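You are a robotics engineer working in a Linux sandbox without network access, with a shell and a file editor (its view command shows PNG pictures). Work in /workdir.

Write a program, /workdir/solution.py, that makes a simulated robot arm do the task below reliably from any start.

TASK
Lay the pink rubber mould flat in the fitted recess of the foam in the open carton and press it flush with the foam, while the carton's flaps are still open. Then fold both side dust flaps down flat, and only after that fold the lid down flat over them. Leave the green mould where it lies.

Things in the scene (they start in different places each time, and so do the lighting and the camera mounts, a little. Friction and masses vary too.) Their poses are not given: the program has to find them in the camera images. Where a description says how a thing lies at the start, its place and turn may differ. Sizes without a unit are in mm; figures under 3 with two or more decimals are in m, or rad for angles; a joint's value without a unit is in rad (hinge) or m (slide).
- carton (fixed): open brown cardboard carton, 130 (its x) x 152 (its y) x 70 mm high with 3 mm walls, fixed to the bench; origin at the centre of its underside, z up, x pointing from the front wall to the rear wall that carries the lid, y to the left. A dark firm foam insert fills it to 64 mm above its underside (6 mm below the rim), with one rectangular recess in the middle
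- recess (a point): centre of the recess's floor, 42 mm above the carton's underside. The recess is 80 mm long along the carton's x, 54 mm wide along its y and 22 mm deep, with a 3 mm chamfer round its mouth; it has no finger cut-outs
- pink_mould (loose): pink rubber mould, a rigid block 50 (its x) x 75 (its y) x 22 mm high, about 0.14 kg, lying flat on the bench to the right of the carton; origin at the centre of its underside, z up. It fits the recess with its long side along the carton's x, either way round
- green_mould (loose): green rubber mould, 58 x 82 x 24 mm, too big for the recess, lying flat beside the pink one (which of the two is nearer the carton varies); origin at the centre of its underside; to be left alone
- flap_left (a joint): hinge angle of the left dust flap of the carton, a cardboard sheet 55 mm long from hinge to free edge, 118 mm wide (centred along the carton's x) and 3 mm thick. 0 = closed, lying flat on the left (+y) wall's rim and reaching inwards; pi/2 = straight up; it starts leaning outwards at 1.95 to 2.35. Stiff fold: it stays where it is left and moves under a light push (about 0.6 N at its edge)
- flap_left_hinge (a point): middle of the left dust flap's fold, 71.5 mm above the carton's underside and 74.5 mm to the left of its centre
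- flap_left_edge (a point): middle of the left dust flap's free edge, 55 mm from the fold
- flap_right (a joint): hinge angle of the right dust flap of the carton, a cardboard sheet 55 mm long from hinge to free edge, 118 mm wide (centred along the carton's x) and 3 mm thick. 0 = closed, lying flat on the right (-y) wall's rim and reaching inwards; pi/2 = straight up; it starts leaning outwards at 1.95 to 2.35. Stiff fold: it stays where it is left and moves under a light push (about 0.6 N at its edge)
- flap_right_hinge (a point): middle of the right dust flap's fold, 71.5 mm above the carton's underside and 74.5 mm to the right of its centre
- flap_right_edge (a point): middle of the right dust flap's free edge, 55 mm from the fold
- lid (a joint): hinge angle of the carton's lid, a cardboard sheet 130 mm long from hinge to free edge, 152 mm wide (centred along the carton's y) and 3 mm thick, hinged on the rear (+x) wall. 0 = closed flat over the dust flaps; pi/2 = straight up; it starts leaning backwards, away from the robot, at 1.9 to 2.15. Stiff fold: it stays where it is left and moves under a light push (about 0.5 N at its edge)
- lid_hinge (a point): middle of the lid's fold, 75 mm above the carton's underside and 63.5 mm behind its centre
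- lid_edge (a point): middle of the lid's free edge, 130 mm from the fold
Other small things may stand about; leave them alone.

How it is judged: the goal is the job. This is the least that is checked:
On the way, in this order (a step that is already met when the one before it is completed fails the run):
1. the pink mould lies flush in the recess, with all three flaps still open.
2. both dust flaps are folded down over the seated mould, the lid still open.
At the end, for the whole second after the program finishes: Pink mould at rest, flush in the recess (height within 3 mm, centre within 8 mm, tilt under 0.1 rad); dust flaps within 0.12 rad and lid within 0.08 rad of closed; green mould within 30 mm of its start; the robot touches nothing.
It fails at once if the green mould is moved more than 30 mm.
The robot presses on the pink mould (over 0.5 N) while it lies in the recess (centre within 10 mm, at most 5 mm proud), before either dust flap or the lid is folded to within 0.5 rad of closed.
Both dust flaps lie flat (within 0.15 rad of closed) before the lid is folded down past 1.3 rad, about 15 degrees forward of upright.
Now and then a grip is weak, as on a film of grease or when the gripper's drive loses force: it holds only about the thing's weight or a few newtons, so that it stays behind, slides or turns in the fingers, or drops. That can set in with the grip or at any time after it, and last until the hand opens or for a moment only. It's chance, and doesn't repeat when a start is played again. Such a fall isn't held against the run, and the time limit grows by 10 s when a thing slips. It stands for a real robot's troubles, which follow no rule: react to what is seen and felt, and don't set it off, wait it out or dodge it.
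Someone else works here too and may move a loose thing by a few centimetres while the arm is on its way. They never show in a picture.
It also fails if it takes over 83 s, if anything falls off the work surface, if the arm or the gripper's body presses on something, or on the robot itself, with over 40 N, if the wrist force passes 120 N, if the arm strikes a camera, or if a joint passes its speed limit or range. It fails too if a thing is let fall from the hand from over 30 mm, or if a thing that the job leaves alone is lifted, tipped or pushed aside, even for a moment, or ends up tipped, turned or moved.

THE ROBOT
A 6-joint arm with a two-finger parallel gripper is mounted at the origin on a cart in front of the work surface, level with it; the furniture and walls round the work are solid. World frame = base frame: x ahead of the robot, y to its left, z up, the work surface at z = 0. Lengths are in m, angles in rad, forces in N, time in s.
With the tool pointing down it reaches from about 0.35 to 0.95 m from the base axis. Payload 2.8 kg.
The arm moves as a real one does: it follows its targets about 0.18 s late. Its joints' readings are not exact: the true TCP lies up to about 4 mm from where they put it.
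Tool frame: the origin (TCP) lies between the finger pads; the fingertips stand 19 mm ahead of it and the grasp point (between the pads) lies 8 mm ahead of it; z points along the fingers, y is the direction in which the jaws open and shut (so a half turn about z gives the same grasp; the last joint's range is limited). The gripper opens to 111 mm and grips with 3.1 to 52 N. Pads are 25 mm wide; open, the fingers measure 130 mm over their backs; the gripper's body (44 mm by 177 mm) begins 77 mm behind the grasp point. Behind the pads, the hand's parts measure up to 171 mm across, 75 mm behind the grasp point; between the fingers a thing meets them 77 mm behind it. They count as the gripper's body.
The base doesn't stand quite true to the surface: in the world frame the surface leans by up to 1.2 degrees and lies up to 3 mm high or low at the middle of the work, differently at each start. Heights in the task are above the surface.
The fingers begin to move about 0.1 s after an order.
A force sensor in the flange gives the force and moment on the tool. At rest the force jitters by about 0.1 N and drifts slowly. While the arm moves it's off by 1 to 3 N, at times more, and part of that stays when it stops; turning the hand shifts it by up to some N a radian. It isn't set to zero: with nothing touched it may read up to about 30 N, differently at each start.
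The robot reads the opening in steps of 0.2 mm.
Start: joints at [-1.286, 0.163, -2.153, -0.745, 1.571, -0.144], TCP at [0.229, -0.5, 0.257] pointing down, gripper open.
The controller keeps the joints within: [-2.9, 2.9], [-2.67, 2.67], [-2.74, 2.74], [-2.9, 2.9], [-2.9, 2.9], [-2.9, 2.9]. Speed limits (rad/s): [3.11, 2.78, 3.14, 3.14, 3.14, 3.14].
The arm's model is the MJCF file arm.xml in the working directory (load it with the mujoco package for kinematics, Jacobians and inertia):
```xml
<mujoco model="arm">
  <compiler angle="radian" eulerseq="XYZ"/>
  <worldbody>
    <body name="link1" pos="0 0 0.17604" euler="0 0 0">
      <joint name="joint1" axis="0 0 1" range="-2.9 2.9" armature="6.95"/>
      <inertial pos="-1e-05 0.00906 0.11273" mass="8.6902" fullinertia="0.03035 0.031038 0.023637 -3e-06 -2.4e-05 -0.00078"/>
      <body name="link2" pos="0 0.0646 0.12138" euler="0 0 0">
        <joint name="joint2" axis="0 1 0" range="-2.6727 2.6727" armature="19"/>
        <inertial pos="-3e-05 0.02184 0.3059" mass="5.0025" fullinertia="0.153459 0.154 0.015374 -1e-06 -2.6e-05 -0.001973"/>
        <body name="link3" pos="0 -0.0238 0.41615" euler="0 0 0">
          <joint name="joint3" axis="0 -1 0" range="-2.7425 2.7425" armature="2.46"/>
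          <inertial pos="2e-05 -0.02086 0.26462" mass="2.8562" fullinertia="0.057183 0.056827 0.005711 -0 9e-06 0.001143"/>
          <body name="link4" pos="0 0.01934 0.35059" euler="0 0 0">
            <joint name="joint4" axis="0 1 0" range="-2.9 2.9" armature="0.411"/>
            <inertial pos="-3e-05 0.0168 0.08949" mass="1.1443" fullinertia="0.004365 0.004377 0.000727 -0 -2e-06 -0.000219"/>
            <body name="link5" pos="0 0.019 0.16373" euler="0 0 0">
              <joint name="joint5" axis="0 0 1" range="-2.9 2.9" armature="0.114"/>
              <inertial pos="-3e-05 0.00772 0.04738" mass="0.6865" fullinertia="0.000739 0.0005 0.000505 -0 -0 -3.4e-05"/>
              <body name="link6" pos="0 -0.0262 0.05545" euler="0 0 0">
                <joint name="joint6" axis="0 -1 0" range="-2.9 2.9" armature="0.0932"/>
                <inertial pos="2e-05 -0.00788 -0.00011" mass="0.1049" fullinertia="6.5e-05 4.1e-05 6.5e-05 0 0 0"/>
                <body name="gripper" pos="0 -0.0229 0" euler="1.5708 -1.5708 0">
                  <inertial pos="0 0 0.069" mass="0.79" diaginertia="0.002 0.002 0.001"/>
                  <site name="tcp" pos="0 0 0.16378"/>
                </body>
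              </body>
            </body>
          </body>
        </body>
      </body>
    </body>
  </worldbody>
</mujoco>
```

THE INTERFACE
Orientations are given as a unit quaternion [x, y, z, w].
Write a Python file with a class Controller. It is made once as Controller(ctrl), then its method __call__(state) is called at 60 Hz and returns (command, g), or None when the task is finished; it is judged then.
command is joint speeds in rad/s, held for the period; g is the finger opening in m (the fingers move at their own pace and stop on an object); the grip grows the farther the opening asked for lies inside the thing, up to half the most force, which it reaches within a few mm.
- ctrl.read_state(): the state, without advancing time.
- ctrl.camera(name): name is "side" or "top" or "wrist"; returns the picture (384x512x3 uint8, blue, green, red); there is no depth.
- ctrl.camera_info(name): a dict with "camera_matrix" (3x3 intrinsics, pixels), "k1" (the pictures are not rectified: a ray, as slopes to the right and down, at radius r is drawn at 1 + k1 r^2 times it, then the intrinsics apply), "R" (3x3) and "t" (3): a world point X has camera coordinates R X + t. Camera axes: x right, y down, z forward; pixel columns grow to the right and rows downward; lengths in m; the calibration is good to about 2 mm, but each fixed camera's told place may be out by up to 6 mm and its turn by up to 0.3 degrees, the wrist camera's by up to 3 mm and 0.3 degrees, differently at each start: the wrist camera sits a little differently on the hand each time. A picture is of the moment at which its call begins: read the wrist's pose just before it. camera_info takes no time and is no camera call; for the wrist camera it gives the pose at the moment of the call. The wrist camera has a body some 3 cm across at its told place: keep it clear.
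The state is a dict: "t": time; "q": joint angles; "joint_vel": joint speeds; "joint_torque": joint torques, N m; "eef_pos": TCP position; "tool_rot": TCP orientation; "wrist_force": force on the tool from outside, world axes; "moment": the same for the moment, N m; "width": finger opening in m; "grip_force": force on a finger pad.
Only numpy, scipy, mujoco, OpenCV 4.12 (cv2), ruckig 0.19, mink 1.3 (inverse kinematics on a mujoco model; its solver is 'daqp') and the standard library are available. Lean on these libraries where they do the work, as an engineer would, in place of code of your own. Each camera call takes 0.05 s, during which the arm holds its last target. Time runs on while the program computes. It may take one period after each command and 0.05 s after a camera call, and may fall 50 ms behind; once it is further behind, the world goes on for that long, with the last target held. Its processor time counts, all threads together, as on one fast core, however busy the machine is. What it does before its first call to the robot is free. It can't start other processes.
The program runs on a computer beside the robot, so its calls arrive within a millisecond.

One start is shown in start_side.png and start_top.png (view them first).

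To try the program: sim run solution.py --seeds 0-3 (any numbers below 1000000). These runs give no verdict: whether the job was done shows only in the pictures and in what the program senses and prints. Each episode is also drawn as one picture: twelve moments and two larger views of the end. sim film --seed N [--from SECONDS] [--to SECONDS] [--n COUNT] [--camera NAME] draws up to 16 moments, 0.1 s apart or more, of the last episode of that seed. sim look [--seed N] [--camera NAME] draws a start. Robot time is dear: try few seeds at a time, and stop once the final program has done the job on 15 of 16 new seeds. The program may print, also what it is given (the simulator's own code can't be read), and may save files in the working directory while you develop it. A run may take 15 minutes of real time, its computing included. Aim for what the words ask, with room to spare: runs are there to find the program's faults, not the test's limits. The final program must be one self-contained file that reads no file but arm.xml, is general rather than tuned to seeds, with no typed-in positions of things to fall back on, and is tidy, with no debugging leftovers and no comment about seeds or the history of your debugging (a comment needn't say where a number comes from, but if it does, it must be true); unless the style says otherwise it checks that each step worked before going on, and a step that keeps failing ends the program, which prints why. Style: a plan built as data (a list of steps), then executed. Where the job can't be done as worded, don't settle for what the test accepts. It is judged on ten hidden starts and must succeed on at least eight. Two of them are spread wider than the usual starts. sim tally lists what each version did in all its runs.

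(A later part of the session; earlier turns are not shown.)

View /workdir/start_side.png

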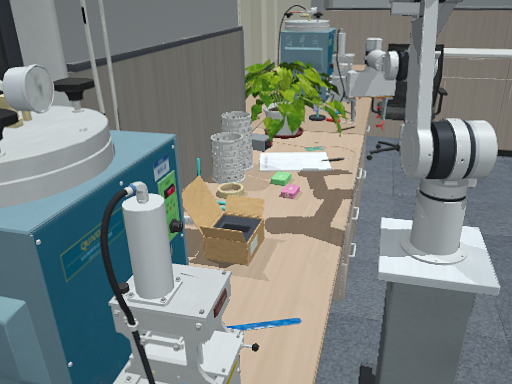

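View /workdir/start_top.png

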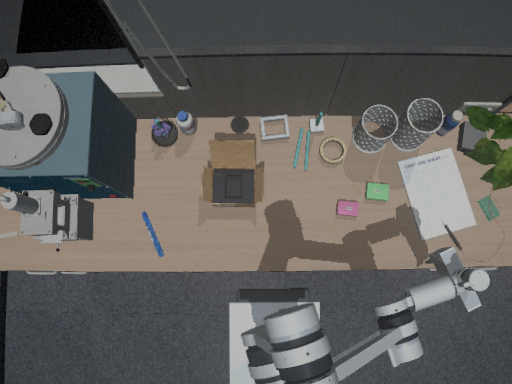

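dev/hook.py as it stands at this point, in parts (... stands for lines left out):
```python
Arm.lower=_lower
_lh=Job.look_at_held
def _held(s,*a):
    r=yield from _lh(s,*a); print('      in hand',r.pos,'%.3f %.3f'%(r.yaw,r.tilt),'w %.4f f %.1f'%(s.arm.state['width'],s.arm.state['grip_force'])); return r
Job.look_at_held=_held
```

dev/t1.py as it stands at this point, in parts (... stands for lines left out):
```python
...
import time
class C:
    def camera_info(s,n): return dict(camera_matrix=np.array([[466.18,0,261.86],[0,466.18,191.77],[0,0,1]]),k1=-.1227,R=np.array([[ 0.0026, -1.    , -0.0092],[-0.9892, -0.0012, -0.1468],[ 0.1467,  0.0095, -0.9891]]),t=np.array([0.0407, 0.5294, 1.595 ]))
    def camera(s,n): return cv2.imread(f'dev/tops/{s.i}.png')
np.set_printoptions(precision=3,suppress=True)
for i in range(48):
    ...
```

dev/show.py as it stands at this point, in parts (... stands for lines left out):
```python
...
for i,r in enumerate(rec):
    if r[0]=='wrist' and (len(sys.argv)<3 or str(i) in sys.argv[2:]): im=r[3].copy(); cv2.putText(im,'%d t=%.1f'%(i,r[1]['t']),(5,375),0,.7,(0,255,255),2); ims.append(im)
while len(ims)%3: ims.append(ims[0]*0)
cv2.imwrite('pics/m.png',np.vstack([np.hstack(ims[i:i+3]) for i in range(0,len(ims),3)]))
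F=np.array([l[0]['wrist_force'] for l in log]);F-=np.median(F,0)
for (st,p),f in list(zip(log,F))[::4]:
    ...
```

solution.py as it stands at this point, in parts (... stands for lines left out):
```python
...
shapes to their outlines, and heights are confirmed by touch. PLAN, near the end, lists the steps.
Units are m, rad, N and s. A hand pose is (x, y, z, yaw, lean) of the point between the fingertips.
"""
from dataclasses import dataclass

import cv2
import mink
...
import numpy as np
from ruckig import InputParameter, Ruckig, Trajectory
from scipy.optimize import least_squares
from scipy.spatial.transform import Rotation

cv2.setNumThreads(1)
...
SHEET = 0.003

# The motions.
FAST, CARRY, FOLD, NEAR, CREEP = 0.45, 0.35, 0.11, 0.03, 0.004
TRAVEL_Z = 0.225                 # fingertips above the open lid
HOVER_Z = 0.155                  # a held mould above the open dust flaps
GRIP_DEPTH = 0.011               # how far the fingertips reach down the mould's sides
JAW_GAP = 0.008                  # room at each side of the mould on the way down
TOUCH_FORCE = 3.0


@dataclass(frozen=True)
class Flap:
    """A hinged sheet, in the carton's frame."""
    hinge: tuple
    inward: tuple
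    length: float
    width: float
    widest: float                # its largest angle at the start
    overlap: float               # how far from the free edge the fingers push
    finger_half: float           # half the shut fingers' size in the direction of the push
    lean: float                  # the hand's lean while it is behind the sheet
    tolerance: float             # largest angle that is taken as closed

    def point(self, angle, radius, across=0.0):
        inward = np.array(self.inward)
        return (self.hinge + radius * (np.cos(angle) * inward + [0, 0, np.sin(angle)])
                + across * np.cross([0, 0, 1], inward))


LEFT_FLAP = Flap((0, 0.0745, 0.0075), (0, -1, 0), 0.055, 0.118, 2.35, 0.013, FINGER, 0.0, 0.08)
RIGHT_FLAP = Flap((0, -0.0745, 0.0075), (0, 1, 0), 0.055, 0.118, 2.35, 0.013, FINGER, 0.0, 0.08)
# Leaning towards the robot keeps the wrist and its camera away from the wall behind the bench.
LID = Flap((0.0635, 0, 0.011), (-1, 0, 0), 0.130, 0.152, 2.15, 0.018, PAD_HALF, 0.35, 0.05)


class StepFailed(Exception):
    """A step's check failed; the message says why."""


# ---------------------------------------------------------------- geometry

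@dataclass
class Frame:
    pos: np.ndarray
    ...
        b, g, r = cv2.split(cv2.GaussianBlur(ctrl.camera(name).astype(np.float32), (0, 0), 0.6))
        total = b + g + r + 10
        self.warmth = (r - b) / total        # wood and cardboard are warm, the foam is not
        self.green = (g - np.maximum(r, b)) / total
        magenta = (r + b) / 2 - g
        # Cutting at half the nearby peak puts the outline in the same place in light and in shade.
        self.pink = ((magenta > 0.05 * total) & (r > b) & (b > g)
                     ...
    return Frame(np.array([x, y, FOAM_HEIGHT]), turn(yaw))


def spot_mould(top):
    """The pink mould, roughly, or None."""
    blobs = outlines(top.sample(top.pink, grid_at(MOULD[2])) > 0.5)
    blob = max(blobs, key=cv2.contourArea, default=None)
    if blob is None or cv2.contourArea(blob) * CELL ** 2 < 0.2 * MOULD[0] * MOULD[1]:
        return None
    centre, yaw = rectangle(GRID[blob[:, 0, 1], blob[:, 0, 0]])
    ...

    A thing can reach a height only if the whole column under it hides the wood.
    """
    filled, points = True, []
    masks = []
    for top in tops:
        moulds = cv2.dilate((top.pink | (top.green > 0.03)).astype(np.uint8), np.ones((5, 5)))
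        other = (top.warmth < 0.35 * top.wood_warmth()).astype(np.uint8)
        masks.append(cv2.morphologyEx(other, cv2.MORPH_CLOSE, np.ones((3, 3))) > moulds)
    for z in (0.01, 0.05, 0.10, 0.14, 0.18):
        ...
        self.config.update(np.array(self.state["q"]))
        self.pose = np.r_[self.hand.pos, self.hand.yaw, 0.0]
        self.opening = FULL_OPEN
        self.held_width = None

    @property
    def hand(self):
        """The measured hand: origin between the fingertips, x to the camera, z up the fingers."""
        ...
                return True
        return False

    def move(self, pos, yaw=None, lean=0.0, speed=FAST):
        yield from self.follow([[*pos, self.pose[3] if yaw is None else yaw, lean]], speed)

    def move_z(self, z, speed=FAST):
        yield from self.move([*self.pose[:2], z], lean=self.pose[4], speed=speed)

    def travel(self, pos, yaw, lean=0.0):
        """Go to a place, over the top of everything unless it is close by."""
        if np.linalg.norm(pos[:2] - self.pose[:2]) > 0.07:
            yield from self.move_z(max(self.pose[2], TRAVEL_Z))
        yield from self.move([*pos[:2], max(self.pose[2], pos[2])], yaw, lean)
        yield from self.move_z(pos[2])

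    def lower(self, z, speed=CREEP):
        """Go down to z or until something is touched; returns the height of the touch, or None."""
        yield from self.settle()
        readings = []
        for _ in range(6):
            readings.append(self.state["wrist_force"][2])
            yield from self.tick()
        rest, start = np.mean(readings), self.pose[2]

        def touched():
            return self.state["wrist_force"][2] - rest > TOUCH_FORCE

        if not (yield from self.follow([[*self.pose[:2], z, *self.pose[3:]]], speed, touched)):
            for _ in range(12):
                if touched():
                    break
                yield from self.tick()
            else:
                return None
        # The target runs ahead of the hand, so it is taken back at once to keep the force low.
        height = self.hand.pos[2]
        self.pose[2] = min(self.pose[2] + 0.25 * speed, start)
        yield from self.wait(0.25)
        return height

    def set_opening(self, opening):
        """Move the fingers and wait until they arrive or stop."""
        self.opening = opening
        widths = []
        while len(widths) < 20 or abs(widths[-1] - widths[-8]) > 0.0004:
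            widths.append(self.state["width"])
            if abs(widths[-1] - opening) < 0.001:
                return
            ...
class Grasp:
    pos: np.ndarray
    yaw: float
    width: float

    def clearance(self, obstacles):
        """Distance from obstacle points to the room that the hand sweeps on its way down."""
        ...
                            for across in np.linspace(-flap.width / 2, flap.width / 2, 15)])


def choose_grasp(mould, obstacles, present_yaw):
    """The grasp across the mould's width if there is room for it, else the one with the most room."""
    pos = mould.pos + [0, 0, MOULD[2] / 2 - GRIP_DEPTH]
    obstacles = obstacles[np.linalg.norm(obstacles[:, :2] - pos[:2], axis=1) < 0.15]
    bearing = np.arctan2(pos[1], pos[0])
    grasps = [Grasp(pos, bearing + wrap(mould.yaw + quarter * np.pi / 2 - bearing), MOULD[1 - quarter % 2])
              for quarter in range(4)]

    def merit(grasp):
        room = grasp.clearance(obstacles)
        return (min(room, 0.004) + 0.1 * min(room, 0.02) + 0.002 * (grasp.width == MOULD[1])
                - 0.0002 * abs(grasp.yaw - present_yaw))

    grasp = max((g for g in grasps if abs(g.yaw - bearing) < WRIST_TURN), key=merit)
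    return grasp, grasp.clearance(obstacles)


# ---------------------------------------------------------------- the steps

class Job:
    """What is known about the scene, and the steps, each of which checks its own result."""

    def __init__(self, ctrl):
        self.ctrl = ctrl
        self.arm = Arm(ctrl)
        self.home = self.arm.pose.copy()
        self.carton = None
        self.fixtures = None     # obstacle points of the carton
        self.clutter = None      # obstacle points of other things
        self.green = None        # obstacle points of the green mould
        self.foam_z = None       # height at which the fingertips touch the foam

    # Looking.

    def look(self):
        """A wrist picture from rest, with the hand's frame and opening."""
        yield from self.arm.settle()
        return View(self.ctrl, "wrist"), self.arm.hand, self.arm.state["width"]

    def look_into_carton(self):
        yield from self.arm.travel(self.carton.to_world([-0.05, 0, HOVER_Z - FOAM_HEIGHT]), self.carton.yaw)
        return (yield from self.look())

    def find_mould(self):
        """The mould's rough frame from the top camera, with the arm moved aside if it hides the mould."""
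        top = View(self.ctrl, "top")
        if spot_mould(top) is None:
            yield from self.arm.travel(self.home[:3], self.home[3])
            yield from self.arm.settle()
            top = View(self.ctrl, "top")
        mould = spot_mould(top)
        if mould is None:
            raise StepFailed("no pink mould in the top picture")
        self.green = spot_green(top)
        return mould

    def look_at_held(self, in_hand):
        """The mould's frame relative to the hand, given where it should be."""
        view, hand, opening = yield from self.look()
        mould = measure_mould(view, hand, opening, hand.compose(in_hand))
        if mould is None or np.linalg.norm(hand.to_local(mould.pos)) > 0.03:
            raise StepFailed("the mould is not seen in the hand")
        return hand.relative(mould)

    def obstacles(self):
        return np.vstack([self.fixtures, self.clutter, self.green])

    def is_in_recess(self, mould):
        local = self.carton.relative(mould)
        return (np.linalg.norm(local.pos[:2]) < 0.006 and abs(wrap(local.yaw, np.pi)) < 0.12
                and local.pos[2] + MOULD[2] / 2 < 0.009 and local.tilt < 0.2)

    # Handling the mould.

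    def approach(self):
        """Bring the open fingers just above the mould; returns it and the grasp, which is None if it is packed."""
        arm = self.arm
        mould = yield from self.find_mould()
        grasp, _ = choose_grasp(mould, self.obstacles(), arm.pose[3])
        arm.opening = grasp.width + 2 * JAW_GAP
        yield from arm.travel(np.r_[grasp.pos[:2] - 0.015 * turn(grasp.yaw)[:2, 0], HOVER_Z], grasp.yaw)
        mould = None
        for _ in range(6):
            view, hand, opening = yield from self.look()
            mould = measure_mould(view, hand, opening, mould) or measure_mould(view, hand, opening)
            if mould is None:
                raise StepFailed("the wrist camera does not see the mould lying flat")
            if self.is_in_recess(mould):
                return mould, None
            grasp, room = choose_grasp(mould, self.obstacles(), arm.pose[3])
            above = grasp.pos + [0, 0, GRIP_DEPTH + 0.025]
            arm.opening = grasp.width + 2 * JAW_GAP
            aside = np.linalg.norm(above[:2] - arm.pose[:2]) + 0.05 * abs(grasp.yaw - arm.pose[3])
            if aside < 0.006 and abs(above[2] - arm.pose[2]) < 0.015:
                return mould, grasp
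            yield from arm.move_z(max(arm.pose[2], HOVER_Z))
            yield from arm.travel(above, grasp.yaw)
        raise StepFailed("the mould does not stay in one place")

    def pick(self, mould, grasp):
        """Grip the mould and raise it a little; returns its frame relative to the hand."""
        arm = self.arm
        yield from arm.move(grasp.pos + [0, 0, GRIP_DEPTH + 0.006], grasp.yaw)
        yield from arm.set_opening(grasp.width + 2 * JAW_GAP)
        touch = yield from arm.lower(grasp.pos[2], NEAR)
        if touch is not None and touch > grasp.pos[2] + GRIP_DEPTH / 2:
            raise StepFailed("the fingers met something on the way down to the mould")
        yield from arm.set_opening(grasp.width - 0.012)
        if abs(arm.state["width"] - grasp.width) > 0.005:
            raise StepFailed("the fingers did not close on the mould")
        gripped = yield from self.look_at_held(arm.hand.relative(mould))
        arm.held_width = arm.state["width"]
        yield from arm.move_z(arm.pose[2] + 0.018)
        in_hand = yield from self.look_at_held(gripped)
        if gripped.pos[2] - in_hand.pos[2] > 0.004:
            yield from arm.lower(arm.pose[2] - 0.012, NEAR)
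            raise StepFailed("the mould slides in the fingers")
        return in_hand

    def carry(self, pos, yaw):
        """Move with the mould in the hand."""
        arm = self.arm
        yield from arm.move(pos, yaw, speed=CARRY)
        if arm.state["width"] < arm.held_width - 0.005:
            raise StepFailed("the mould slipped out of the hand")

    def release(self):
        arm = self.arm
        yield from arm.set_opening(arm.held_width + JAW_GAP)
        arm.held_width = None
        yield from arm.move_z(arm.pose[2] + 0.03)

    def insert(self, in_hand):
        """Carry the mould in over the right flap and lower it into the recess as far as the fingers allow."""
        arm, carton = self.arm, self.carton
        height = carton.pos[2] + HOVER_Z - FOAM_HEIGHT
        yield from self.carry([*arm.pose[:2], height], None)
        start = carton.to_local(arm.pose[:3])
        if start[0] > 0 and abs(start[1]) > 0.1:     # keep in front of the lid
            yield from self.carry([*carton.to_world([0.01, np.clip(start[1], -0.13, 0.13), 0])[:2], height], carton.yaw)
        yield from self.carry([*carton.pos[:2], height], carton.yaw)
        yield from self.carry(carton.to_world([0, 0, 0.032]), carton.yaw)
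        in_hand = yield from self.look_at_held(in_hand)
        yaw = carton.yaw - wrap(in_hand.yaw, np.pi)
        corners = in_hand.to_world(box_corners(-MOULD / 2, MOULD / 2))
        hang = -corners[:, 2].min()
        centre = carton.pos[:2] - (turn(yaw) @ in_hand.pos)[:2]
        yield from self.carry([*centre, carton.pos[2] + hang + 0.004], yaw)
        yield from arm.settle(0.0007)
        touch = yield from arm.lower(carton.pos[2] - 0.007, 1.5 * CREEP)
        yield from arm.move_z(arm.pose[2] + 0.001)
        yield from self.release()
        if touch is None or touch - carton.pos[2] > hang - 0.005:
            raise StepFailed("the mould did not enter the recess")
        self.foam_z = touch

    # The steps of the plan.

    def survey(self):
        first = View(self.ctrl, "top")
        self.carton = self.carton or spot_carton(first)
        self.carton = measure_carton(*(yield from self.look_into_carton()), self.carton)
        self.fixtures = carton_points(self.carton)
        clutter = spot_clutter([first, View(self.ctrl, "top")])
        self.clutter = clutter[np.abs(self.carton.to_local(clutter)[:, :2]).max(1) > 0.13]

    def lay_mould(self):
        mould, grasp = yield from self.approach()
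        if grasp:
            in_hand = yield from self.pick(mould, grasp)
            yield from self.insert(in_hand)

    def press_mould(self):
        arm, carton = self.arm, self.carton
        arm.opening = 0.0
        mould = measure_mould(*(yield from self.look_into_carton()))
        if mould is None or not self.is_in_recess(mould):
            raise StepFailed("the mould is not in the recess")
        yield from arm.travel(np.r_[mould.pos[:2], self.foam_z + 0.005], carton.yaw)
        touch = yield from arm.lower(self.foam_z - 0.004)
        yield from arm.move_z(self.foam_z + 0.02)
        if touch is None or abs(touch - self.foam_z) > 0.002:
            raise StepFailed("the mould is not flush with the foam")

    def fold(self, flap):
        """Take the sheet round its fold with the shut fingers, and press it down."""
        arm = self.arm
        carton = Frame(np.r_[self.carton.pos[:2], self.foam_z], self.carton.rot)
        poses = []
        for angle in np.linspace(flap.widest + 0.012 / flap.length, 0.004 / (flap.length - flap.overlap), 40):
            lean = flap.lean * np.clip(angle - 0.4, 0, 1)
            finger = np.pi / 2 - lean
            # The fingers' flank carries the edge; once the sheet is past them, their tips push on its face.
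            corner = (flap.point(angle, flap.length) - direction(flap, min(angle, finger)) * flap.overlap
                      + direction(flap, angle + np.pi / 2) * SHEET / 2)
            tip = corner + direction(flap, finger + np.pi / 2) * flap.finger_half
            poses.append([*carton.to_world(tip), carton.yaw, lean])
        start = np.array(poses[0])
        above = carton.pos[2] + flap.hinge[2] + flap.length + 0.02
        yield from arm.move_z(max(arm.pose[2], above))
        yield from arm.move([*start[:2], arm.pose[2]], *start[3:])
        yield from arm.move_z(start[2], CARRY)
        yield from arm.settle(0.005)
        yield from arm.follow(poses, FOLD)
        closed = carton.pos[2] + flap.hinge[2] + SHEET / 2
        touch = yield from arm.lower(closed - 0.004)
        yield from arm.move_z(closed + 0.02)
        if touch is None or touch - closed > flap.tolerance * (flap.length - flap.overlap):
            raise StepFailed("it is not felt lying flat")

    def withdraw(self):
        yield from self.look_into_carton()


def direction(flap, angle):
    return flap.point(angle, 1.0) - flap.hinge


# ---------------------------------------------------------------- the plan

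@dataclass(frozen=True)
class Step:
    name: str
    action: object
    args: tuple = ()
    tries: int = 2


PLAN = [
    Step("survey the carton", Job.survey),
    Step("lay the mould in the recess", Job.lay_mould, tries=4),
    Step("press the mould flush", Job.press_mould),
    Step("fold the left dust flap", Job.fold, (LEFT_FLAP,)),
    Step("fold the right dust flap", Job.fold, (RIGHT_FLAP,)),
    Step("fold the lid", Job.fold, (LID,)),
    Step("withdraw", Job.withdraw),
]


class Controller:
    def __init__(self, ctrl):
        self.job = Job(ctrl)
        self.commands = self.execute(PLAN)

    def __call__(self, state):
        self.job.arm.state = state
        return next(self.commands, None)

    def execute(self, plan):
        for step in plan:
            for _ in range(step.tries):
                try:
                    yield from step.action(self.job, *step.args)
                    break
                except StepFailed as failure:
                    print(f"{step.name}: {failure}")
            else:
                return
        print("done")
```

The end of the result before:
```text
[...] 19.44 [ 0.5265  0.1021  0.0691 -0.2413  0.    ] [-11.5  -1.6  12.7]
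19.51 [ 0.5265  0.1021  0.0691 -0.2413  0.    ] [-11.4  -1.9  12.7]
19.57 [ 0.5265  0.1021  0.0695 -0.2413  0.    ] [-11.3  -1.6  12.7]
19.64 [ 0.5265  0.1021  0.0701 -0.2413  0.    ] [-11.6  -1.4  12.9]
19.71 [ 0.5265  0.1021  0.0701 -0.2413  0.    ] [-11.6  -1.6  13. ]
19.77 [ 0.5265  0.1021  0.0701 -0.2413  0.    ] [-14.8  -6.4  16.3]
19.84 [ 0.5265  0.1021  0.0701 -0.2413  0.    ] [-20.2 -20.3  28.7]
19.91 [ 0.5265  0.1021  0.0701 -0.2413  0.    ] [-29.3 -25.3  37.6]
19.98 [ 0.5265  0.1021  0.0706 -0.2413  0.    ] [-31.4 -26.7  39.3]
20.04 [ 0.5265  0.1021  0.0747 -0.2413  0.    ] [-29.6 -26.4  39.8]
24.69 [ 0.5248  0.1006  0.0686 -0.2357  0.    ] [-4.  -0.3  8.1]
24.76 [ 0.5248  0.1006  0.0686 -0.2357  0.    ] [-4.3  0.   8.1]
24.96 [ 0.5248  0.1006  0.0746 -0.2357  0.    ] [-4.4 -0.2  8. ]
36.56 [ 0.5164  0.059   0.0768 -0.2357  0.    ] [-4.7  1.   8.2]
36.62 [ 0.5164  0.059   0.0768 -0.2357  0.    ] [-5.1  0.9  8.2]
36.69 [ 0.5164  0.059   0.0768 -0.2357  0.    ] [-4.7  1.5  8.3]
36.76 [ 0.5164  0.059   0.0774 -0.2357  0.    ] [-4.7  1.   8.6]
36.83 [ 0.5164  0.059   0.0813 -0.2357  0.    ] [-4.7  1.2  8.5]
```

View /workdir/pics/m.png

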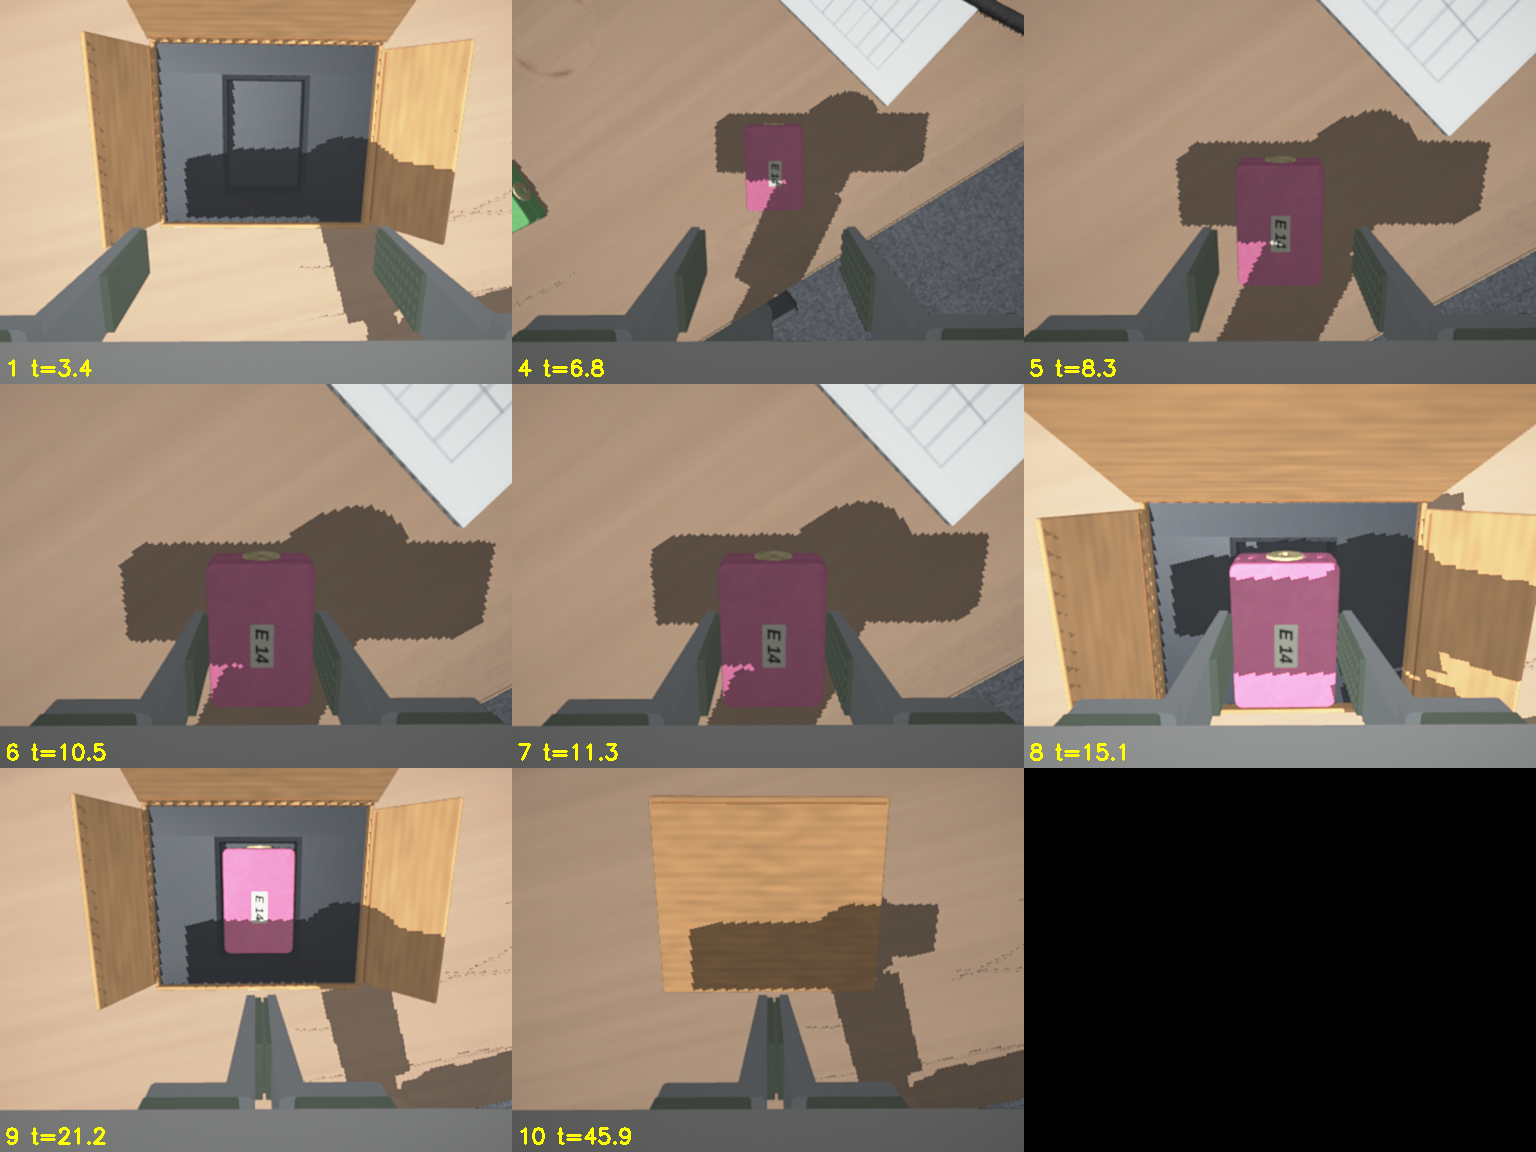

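```bash
cd /workdir; cat > dev/ed1.py <<'E'
s=open('solution.py').read()
def rep(a,b):
    global s
    assert s.count(a)==1,(s.count(a),a); s=s.replace(a,b)
def between(a,b,new):
    global s
    i=s.index(a); j=s.index(b,i) if b else len(s); s=s[:i]+new+s[j:]
rep("0.45, 0.35, 0.11, 0.03, 0.004","0.45, 0.35, 0.11, 0.018, 0.004")
rep("TOUCH_FORCE = 3.0\n","TOUCH_FORCE = 3.0\nFIRM_GRIP = 12.0\n")
between("@dataclass(frozen=True)\nclass Flap","class StepFailed",'''@dataclass(frozen=True)
class Flap:
    """A hinged sheet, in the carton's frame, and how the hand folds it."""
    hinge: tuple
    inward: tuple
    length: float
    width: float
    widest: float                # its largest angle at the start
    tolerance: float             # largest angle that is taken as closed
    overlap: float               # how far from the free edge the fingers push
    hand_yaw: float = 0.0
    hand_shift: float = 0.0      # along the carton's x
    hand_lean: float = 0.0       # while the hand is behind the sheet

    def direction(self, angle):
        return np.cos(angle) * np.array(self.inward) + [0, 0, np.sin(angle)]

    def point(self, angle, radius, across=0.0):
        return self.hinge + radius * self.direction(angle) + across * np.cross([0, 0, 1], self.inward)


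# At a dust flap the hand's long body lies along the fold, shifted away from the open lid.
DUST_FLAP = dict(length=0.055, width=0.118, widest=2.35, tolerance=0.08, overlap=0.013,
                 hand_yaw=-np.pi / 2, hand_shift=-0.018)
LEFT_FLAP = Flap((0, 0.0745, 0.0075), (0, -1, 0), **DUST_FLAP)
RIGHT_FLAP = Flap((0, -0.0745, 0.0075), (0, 1, 0), **DUST_FLAP)
# Leaning towards the robot keeps the wrist and its camera away from the wall behind the bench.
LID = Flap((0.0635, 0, 0.011), (-1, 0, 0), length=0.130, width=0.152, widest=2.15, tolerance=0.04,
           overlap=0.018, hand_lean=0.35)


''')
rep('''        self.green = (g - np.maximum(r, b)) / total
''','''        self.yellow = (g - (r + b) / 2) / total
        self.green = (g - np.maximum(r, b)) / total
''')
rep('''def spot_mould(top):
    """The pink mould, roughly, or None."""''','''def spot_mould(top, share):
    """The pink mould, roughly, or None if less than this share of it shows."""''')
rep("< 0.2 * MOULD[0]","< share * MOULD[0]")
rep('''    filled, points = True, []
    masks = []
''','''    filled, points, masks = True, [], []
''')
rep("other = (top.warmth < 0.35 * top.wood_warmth()).astype(np.uint8)","other = ((top.warmth < 0.35 * top.wood_warmth()) | (top.yellow > 0.025)).astype(np.uint8)")
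rep("        self.held_width = None\n\n    @property","\n    @property")
rep('''    def move(self, pos, yaw=None, lean=0.0, speed=FAST):
        yield from self.follow([[*pos, self.pose[3] if yaw is None else yaw, lean]], speed)
''','''    def move(self, pos, yaw=None, lean=0.0, speed=FAST, stop=None):
        return (yield from self.follow([[*pos, self.pose[3] if yaw is None else yaw, lean]], speed, stop))
''')
rep('''    def travel(self, pos, yaw, lean=0.0):''','''    def rise_to(self, z):
        if z > self.pose[2]:
            yield from self.move_z(z)

    def travel(self, pos, yaw):''')
rep('''            yield from self.move_z(max(self.pose[2], TRAVEL_Z))
        yield from self.move([*pos[:2], max(self.pose[2], pos[2])], yaw, lean)''','''            yield from self.rise_to(TRAVEL_Z)
        yield from self.move([*pos[:2], max(self.pose[2], pos[2])], yaw)''')
between("    def lower(self","    def set_opening",'''    def lower(self, z, speed=CREEP):
        """Go down to z or to a touch, from which it backs off; returns the height of the touch, or None."""
        yield from self.settle()
        readings = []
        for _ in range(6):
            readings.append(self.state["wrist_force"][2])
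            yield from self.tick()
        rest = np.mean(readings)

        def touched():
            return self.state["wrist_force"][2] - rest > TOUCH_FORCE

        if not (yield from self.move([*self.pose[:2], z], speed=speed, stop=touched)):
            for _ in range(12):
                if touched():
                    break
                yield from self.tick()
            else:
                return None
        # The target runs ahead of the hand, so it is taken back at once to keep the force low.
        height = self.hand.pos[2]
        self.pose[2] = height + 0.002
        for period in range(round(1 / DT)):
            if period * DT > 0.25:
                if not touched():
                    break
                self.pose[2] += CREEP * DT
            yield from self.tick()
        return height

''')
between("def choose_grasp","# ---------------------------------------------------------------- the steps",'''def choose_grasp(mould, obstacles, present_yaw):
    """A grasp with room for the hand: by preference across the mould's width, and at its middle."""
    middle = mould.pos + [0, 0, MOULD[2] / 2 - GRIP_DEPTH]
    obstacles = obstacles[np.linalg.norm(obstacles[:, :2] - middle[:2], axis=1) < 0.15]
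    bearing = np.arctan2(middle[1], middle[0])
    grasps = []
    for quarter in range(4):
        yaw = bearing + wrap(mould.yaw + quarter * np.pi / 2 - bearing)
        by_ends = quarter % 2 == 1
        if abs(yaw - bearing) < WRIST_TURN:
            reach = 0.008 if by_ends else 0.015
            grasps += [Grasp(middle + shift * turn(yaw)[:, 0], yaw, by_ends) for shift in (0, -reach, reach)]

    def merit(grasp):
        room = grasp.clearance(obstacles)
        return (min(room, 0.007) + 0.05 * min(room, 0.02) - 0.004 * grasp.by_ends
                - 0.1 * np.linalg.norm(grasp.pos - middle) - 0.0002 * abs(grasp.yaw - present_yaw))

    return max(grasps, key=merit)


def free_spot(obstacles, near, carton):
    """The nearest place on the bench, beside the carton, where the mould can be gripped at any turn."""
    spots = GRID[::3, ::3].reshape(-1, 2)
    reach = np.linalg.norm(spots, axis=1)
    spots = spots[(reach > 0.4) & (reach < 0.75) & (carton.to_local(np.c_[spots, 0 * reach])[:, 0] < 0.03)]
    room = KDTree(obstacles[:, :2]).query(spots)[0]
    return spots[np.argmax(np.minimum(room, 0.1) - 0.05 * np.linalg.norm(spots - near, axis=1))]


''')
rep('''    width: float

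    def clearance''','''    by_ends: bool

    @property
    def width(self):
        return MOULD[0] if self.by_ends else MOULD[1]

    def clearance''')
rep("from scipy.spatial.transform","from scipy.spatial import KDTree\nfrom scipy.spatial.transform")
between("class Job:",None,'''class Job:
    """What is known about the scene, and the steps, each of which checks its own result."""

    def __init__(self, ctrl):
        self.ctrl = ctrl
        self.arm = Arm(ctrl)
        self.home = self.arm.pose.copy()
        self.carton = None
        self.fixtures = None     # obstacle points of the carton
        self.clutter = None      # obstacle points of other things
        self.green = None        # obstacle points of the green mould
        self.grasp = None        # the grasp by which the mould is held, if it is
        self.in_hand = None      # the held mould's frame relative to the hand
        self.foam_z = None       # height at which the fingertips touch the foam

    # Looking.

    def look(self):
        """A wrist picture from rest, with the hand's frame and opening."""
        yield from self.arm.settle()
        return View(self.ctrl, "wrist"), self.arm.hand, self.arm.state["width"]

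    def look_into_carton(self):
        yield from self.arm.travel(self.carton.to_world([-0.05, 0, HOVER_Z - FOAM_HEIGHT]), self.carton.yaw)
        return (yield from self.look())

    def find_mould(self):
        """The mould's rough frame; if the arm hides it from the top camera, the wrist camera is tried."""
        top = View(self.ctrl, "top")
        mould = spot_mould(top, 0.75)
        if mould is None:
            yield from self.arm.rise_to(HOVER_Z)
            mould = measure_mould(*(yield from self.look()))
        if mould is None:
            yield from self.arm.travel(self.home[:3], self.home[3])
            yield from self.arm.settle()
            top = View(self.ctrl, "top")
            mould = spot_mould(top, 0.15)
        if mould is None:
            raise StepFailed("no camera sees the pink mould")
        green = spot_green(top)
        self.green = green if self.green is None else np.vstack([self.green, green])
        return mould

    def look_at_held(self):
        """Measure how the mould sits in the hand."""
        view, hand, opening = yield from self.look()
        self.check_held()
        mould = measure_mould(view, hand, opening, hand.compose(self.in_hand))
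        if mould is None:
            raise StepFailed("the mould is not seen to sit in the hand")
        self.in_hand = hand.relative(mould)

    def obstacles(self):
        return np.vstack([self.fixtures, self.clutter, self.green])

    def is_in_recess(self, mould):
        local = self.carton.relative(mould)
        return (np.linalg.norm(local.pos[:2]) < 0.006 and abs(wrap(local.yaw, np.pi)) < 0.12
                and local.pos[2] + MOULD[2] / 2 < 0.010 and local.tilt < 0.15)

    # Handling the mould.

    def lost(self):
        return self.arm.state["width"] < self.grasp.width - 0.006

    def check_held(self):
        if self.lost():
            raise StepFailed("the mould slipped out of the hand")

    def hang(self):
        """How far the held mould reaches below the fingertips."""
        return -self.in_hand.to_world(box_corners(-MOULD / 2, MOULD / 2))[:, 2].min()

    def plan_grasp(self, mould):
        grasp = choose_grasp(mould, self.obstacles(), self.arm.pose[3])
        if box_distance(self.carton.to_local(grasp.pos)[:2], -FOAM_HALF, FOAM_HALF) < 0:
            grasp.pos[2] = max(grasp.pos[2], self.carton.pos[2] + 0.003)
        self.arm.opening = grasp.width + 2 * JAW_GAP
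        return grasp

    def approach(self):
        """Bring the open fingers just above the mould; returns it and the grasp, which is None if it is packed."""
        arm = self.arm
        grasp = self.plan_grasp((yield from self.find_mould()))
        yield from arm.travel(np.r_[grasp.pos[:2] - 0.015 * turn(grasp.yaw)[:2, 0], HOVER_Z], grasp.yaw)
        mould = None
        for _ in range(6):
            view, hand, opening = yield from self.look()
            green = spot_green(view)
            if len(green):
                self.green = green if mould is None else np.vstack([self.green, green])
            mould = measure_mould(view, hand, opening, mould) or measure_mould(view, hand, opening)
            if mould is None or mould.tilt > 0.7:
                raise StepFailed("the wrist camera does not see the mould lying flat")
            if self.is_in_recess(mould):
                return mould, None
            grasp = self.plan_grasp(mould)
            if grasp.clearance(np.vstack([self.fixtures, self.green])) < -0.01:
                raise StepFailed("there is no room for the hand at the mould")
            above = grasp.pos + [0, 0, GRIP_DEPTH + 0.025]
            aside = np.linalg.norm(above[:2] - arm.pose[:2]) + 0.05 * abs(grasp.yaw - arm.pose[3])
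            if aside < 0.006 and abs(above[2] - arm.pose[2]) < 0.015:
                return mould, grasp
            yield from arm.rise_to(HOVER_Z)
            yield from arm.travel(above, grasp.yaw)
        raise StepFailed("the mould does not stay in one place")

    def grip(self, mould, grasp):
        """Grip the mould by its top half and see that it follows a small lift."""
        arm = self.arm
        yield from arm.move(grasp.pos + [0, 0, GRIP_DEPTH + 0.006], grasp.yaw)
        yield from arm.set_opening(grasp.width + 2 * JAW_GAP)
        touch = yield from arm.lower(grasp.pos[2], NEAR)
        if touch is not None and touch > grasp.pos[2] + GRIP_DEPTH / 2:
            raise StepFailed("the fingers met something on the way down to the mould")
        yield from arm.set_opening(grasp.width - 0.012)
        self.grasp, self.in_hand = grasp, arm.hand.relative(mould)
        if abs(arm.state["width"] - grasp.width) > 0.004 or arm.state["grip_force"] < FIRM_GRIP:
            yield from self.release()
            raise StepFailed("the fingers have no firm grip on the mould")
        yield from self.look_at_held()
        gripped, height = self.in_hand, arm.pose[2]
        yield from arm.move_z(height + 0.018)
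        yield from self.look_at_held()
        slide = gripped.pos[2] - self.in_hand.pos[2]
        if slide > 0.004:
            yield from arm.move_z(height + slide + 0.004)
            yield from self.release()
            raise StepFailed("the mould slides in the fingers")

    def carry(self, pos, yaw=None):
        """Move with the mould in the hand, stopping if it drops."""
        arm = self.arm
        before = arm.pose

        def dropped():
            nonlocal before
            if not self.lost():
                before = arm.pose
            return self.lost()

        if (yield from arm.move(pos, yaw, speed=CARRY, stop=dropped)):
            yield from arm.brake(before)
        self.check_held()

    def release(self):
        arm = self.arm
        yield from arm.set_opening(max(self.grasp.width, arm.state["width"]) + JAW_GAP)
        self.grasp = None
        yield from arm.move_z(arm.pose[2] + 0.03)

    def set_down(self):
        """Put the held mould on a free part of the bench."""
        arm = self.arm
        spot = free_spot(self.obstacles(), arm.pose[:2], self.carton)
        rest = self.carton.pos[2] - FOAM_HEIGHT + self.hang()
        yield from self.carry([*arm.pose[:2], HOVER_Z])
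        yield from self.carry([*spot, HOVER_Z])
        yield from self.carry([*spot, rest + 0.012])
        yield from arm.lower(rest - 0.008, 2 * CREEP)
        yield from self.release()

    def free_hand(self):
        """After a failed step: leave nothing in the hand."""
        if self.grasp and not self.lost():
            try:
                yield from self.set_down()
            except StepFailed as failure:
                print(f"set the mould down: {failure}")
        if self.grasp:
            self.grasp = None
            yield from self.arm.wait(0.3)
        yield from self.arm.rise_to(HOVER_Z)

    def feel_height(self, place, expected, doubt):
        """Touch down with the shut fingers; returns the height of the touch, or None."""
        yield from self.arm.travel(np.r_[place[:2], expected + doubt + 0.001], self.carton.yaw)
        touch = yield from self.arm.lower(expected - doubt)
        yield from self.arm.move_z(expected + 0.02)
        return touch

    # The steps of the plan.

    def survey(self):
        first = View(self.ctrl, "top")
        self.carton = self.carton or spot_carton(first)
        self.carton = measure_carton(*(yield from self.look_into_carton()), self.carton)
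        self.fixtures = carton_points(self.carton)
        clutter = spot_clutter([first, View(self.ctrl, "top")])
        self.clutter = clutter[np.abs(self.carton.to_local(clutter)[:, :2]).max(1) > 0.15]

    def pick_mould(self):
        """Ends with the mould held level across its width, unless it already lies in the recess."""
        for _ in range(3):
            mould, grasp = yield from self.approach()
            if grasp is None:
                return
            yield from self.grip(mould, grasp)
            if not grasp.by_ends and self.in_hand.tilt < 0.2:
                return
            yield from self.set_down()
        raise StepFailed("the mould cannot be gripped level across its width")

    def lay_mould(self):
        """Carry the mould in over a dust flap and lower it into the recess as far as the fingers allow."""
        arm, carton = self.arm, self.carton
        if self.grasp is None:
            return
        x, y, _ = carton.to_local(arm.pose[:3])
        if box_distance(np.array([x, y]), -FOAM_HALF, FOAM_HALF) > 0:
            height = carton.pos[2] + HOVER_Z - FOAM_HEIGHT
            yield from self.carry([*arm.pose[:2], height])
            if x > abs(y) / 4:   # the straight way would graze the lid
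                yield from self.carry([*carton.to_world([0.01, np.sign(y) * 0.14, 0])[:2], height], carton.yaw)
            yield from self.carry([*carton.pos[:2], height], carton.yaw)
        yield from self.carry(carton.to_world([0, 0, 0.036]), carton.yaw)
        yield from self.look_at_held()
        if self.in_hand.tilt > 0.25:
            raise StepFailed("the mould has turned in the fingers")
        yaw, hang = carton.yaw - wrap(self.in_hand.yaw, np.pi), self.hang()
        centre = carton.pos[:2] - (turn(yaw) @ self.in_hand.pos)[:2]
        yield from self.carry([*centre, carton.pos[2] + hang + 0.004], yaw)
        yield from arm.settle(0.0008)
        touch = yield from arm.lower(carton.pos[2] - 0.007, 1.5 * CREEP)
        entered = touch is not None and touch - carton.pos[2] < min(hang - 0.005, 0.005)
        if entered and not self.lost():
            self.foam_z = touch
        yield from self.release()
        if not entered:
            raise StepFailed("the mould was not felt to enter the recess")

    def press_mould(self):
        """Press on the mould's middle; it is flush if its top is felt at the foam's height."""
        carton = self.carton
        self.arm.opening = 0.0
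        mould = measure_mould(*(yield from self.look_into_carton()))
        if mould is None or not self.is_in_recess(mould):
            raise StepFailed("the mould is not seen in the recess")
        if self.foam_z is None:
            self.foam_z = yield from self.feel_height(carton.to_world([0, 0.044, 0]), carton.pos[2], 0.007)
            if self.foam_z is None:
                raise StepFailed("the foam is not felt where it is seen")
        proud = max(mould.pos[2] + MOULD[2] / 2 - self.foam_z, 0.0)
        touch = yield from self.feel_height(mould.pos, self.foam_z, 0.003 + proud)
        if touch is None or abs(touch - self.foam_z) > 0.002:
            self.foam_z = None
            raise StepFailed("the mould is not flush with the foam")

    def fold(self, flap):
        """Take the sheet round its fold with the shut fingers, and feel that it lies flat."""
        arm = self.arm
        carton = Frame(np.r_[self.carton.pos[:2], self.foam_z], self.carton.rot)
        radius = flap.length - flap.overlap
        poses = []
        for angle in np.linspace(flap.widest + 0.012 / flap.length, 0.004 / radius, 40):
            lean = flap.hand_lean * np.clip(angle - 0.4, 0, 1)
            finger = np.pi / 2 - lean
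            # The fingers' flank carries the edge; once the sheet is past them, their tips push on its face.
            corner = (flap.point(angle, flap.length) - flap.direction(min(angle, finger)) * flap.overlap
                      + flap.direction(angle + np.pi / 2) * SHEET / 2)
            tip = corner + flap.direction(finger + np.pi / 2) * PAD_HALF + [flap.hand_shift, 0, 0]
            poses.append([*carton.to_world(tip), carton.yaw + flap.hand_yaw, lean])
        start = poses[0]
        yield from arm.rise_to(carton.pos[2] + flap.hinge[2] + flap.length + 0.02)
        yield from arm.move([*start[:2], arm.pose[2]], *start[3:])
        yield from arm.move_z(start[2], CARRY)
        yield from arm.settle(0.005)
        yield from arm.follow(poses, FOLD)
        closed = carton.pos[2] + flap.hinge[2] + SHEET / 2
        touch = yield from arm.lower(closed - 0.004)
        if touch is None or touch - closed > flap.tolerance * radius:
            raise StepFailed("it is not felt to lie flat")

    def withdraw(self):
        """Rise clear of the carton and see that the lid covers the gap between the dust flaps."""
        view, _, _ = yield from self.look_into_carton()
        gap = np.stack(np.meshgrid(np.linspace(-0.056, 0.056, 30), np.linspace(-0.015, 0.015, 8), 0), -1)[:, :, 0]
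        gap = self.carton.to_world(gap)
        covered = (view.sample(view.warmth, gap) > 0.5 * view.wood_warmth()) & (view.sample(view.pink, gap) < 0.5)
        if covered.mean() < 0.9:
            raise StepFailed("the lid is not seen to cover the carton")


# ---------------------------------------------------------------- the plan

@dataclass(frozen=True)
class Step:
    name: str
    action: Callable
    args: tuple = ()
    tries: int = 2
    back_to: str = ""            # the step to go on from after a failure, if not this one


PLAN = [
    Step("survey the carton", Job.survey),
    Step("pick up the mould", Job.pick_mould, tries=4),
    Step("lay the mould in the recess", Job.lay_mould, tries=3, back_to="pick up the mould"),
    Step("press the mould flush", Job.press_mould, tries=3, back_to="pick up the mould"),
    Step("fold the left dust flap", Job.fold, (LEFT_FLAP,)),
    Step("fold the right dust flap", Job.fold, (RIGHT_FLAP,)),
    Step("fold the lid", Job.fold, (LID,)),
    Step("withdraw", Job.withdraw, back_to="fold the lid"),
]


class Controller:
    def __init__(self, ctrl):
        self.job = Job(ctrl)
        self.commands = self.execute(PLAN)

    def __call__(self, state):
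        self.job.arm.state = state
        return next(self.commands, None)

    def execute(self, plan):
        names = [step.name for step in plan]
        failures = dict.fromkeys(names, 0)
        index = 0
        while index < len(plan):
            step = plan[index]
            try:
                yield from step.action(self.job, *step.args)
                index += 1
            except StepFailed as failure:
                print(f"{step.name}: {failure}")
                yield from self.job.free_hand()
                failures[step.name] += 1
                if failures[step.name] == step.tries:
                    print(f"stopped: '{step.name}' failed {step.tries} times")
                    return
                index = names.index(step.back_to or step.name)
        print("done: the mould is packed and the carton is closed")
''')
rep('''        arm = self.arm
        before = arm.pose

        def dropped():
            nonlocal before
            if not self.lost():
                before = arm.pose
            return self.lost()

        if (yield from arm.move(pos, yaw, speed=CARRY, stop=dropped)):
            yield from arm.brake(before)
        self.check_held()
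''','''        yield from self.arm.move(pos, yaw, speed=CARRY, stop=self.lost)
        self.check_held()
''')
rep("from dataclasses import dataclass\n","from collections.abc import Callable\nfrom dataclasses import dataclass\n")
open('solution.py','w').write(s)
h=open('dev/hook.py').read()
h=h.replace("r=yield from _lh(s,*a);","yield from _lh(s,*a); r=s.in_hand;")
open('dev/hook.py','w').write(h)
E
python dev/ed1.py; cat > dev/t3.py <<'E'
import sys; sys.path.insert(0,'.')
from solution import *
class C:
    def camera_info(s,n): return dict(camera_matrix=np.array([[466.18,0,261.86],[0,466.18,191.77],[0,0,1]]),k1=-.1227,R=np.array([[ 0.0026, -1.    , -0.0092],[-0.9892, -0.0012, -0.1468],[ 0.1467,  0.0095, -0.9891]]),t=np.array([0.0407, 0.5294, 1.595 ]))
    def camera(s,n): return cv2.imread(f'dev/tops/{s.i}.png')
np.set_printoptions(precision=3,suppress=True)
ims=[]
for i in range(48):
    c=C();c.i=i;v=View(c,'top');ca=spot_carton(v);m=spot_mould(v,.75);cl=spot_clutter([v]);cl=cl[np.abs(ca.to_local(cl)[:,:2]).max(1)>.15]
    ob=np.vstack([cl,spot_green(v),carton_points(ca)]);g=choose_grasp(m,ob,ca.yaw);sp=free_spot(ob,m.pos[:2],ca)
    print(i,g.by_ends,'%.2f room %.3f shift %.3f'%(g.yaw,g.clearance(ob),np.linalg.norm((g.pos-m.pos)[:2])),sp,'warm %.3f'%v.wood_warmth())
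    if i in (1,8,10,20,23,25,26,30,33,43,44,29):
        im=v.sample(c.camera(0),grid_at(0)).astype('uint8')
        for p in ob[np.argsort(ob[:,2])]:
            a=((p[:2]-GRID[0,0])/CELL).round().astype(int)
            if 0<=a[0]<175 and 0<=a[1]<325: im[a[0],a[1]]=(255-min(255,p[2]*1400),0,min(255,p[2]*1400))
        cv2.circle(im,tuple(((sp-GRID[0,0])/CELL).astype(int)[::-1]),3,(0,255,255),-1)
        ims.append(cv2.resize(im[::-1,::-1],None,fx=1.6,fy=1.6))
cv2.imwrite('pics/m.png',np.vstack([np.hstack(ims[i:i+3]) for i in range(0,12,3)]))
E
python dev/t3.py
```

View /workdir/pics/m.png

```text
0 False -0.59 room 0.021 shift 0.000 [ 0.368 -0.424] warm 0.088
1 False 0.00 room 0.042 shift 0.000 [ 0.62  -0.256] warm 0.102
2 False 0.56 room 0.074 shift 0.000 [ 0.464 -0.328] warm 0.090
3 False 0.14 room 0.056 shift 0.000 [ 0.38  -0.256] warm 0.085
4 False -0.54 room 0.026 shift 0.000 [ 0.44  -0.292] warm 0.085
5 False 0.46 room 0.032 shift 0.000 [ 0.428 -0.196] warm 0.095
6 False -0.64 room 0.051 shift 0.000 [ 0.512 -0.184] warm 0.084
7 False -1.11 room 0.070 shift 0.000 [ 0.452 -0.292] warm 0.090
8 False 0.64 room 0.012 shift 0.000 [ 0.5  -0.22] warm 0.103
9 False -1.06 room 0.024 shift 0.000 [ 0.548 -0.052] warm 0.088
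10 False 0.71 room 0.019 shift 0.000 [ 0.44  -0.244] warm 0.092
11 False -1.57 room 0.052 shift 0.000 [ 0.428 -0.172] warm 0.088
12 False 0.93 room 0.042 shift 0.000 [ 0.548 -0.208] warm 0.082
13 False -1.46 room 0.046 shift 0.000 [ 0.536 -0.316] warm 0.084
14 False -0.84 room 0.051 shift 0.000 [ 0.476 -0.088] warm 0.091
15 False 1.33 room 0.011 shift 0.000 [ 0.512 -0.172] warm 0.085
16 False -0.86 room 0.016 shift 0.015 [ 0.476 -0.388] warm 0.085
17 False -1.11 room 0.039 shift 0.000 [ 0.416 -0.208] warm 0.111
18 False 0.32 room 0.103 shift 0.000 [ 0.416 -0.16 ] warm 0.094
19 False -0.17 room 0.066 shift 0.000 [ 0.38  -0.232] warm 0.090
20 False -0.28 room 0.033 shift 0.000 [ 0.524 -0.148] warm 0.091
21 False 0.93 room 0.081 shift 0.000 [ 0.464 -0.112] warm 0.082
22 False -1.05 room 0.040 shift 0.000 [ 0.464 -0.22 ] warm 0.090
23 False -1.57 room 0.029 shift 0.000 [ 0.392 -0.268] warm 0.105
24 False 0.54 room 0.040 shift 0.000 [ 0.5   -0.304] warm 0.085
25 False -0.56 room 0.048 shift 0.000 [ 0.488 -0.34 ] warm 0.087
26 True 1.33 room 0.008 shift 0.008 [ 0.44  -0.136] warm 0.079
27 False -1.43 room 0.066 shift 0.000 [ 0.452 -0.208] warm 0.091
28 False -0.00 room 0.047 shift 0.000 [ 0.416 -0.34 ] warm 0.076
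29 False 1.57 room 0.036 shift 0.000 [ 0.428 -0.388] warm 0.095
30 False 0.86 room 0.054 shift 0.000 [ 0.524 -0.22 ] warm 0.083
31 False -0.79 room 0.053 shift 0.000 [ 0.56  -0.304] warm 0.086
32 False -1.19 room 0.025 shift 0.000 [ 0.476 -0.028] warm 0.076
33 False 0.38 room 0.050 shift 0.000 [ 0.356 -0.244] warm 0.071
34 False -0.32 room 0.075 shift 0.000 [ 0.416 -0.22 ] warm 0.096
35 False 1.20 room 0.052 shift 0.000 [ 0.5   -0.304] warm 0.089
36 False -1.01 room 0.044 shift 0.000 [ 0.452 -0.34 ] warm 0.095
37 False 0.64 room 0.040 shift 0.000 [ 0.464 -0.34 ] warm 0.089
38 False -0.66 room 0.042 shift 0.000 [ 0.512 -0.184] warm 0.086
39 False -0.22 room 0.040 shift 0.000 [ 0.488 -0.22 ] warm 0.086
40 False -1.67 room 0.063 shift 0.000 [ 0.404 -0.22 ] warm 0.083
41 False 0.28 room 0.046 shift 0.000 [ 0.44  -0.148] warm 0.088
42 False 1.57 room 0.060 shift 0.000 [ 0.5   -0.352] warm 0.080
43 False -0.98 room 0.052 shift 0.000 [ 0.488 -0.232] warm 0.104
44 False -1.08 room 0.038 shift 0.000 [ 0.416 -0.268] warm 0.096
45 False -0.46 room 0.057 shift 0.000 [ 0.368 -0.232] warm 0.093
46 False -1.25 room 0.043 shift 0.000 [ 0.428 -0.256] warm 0.094
47 False -1.57 room 0.045 shift 0.000 [ 0.416 -0.304] warm 0.083
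```

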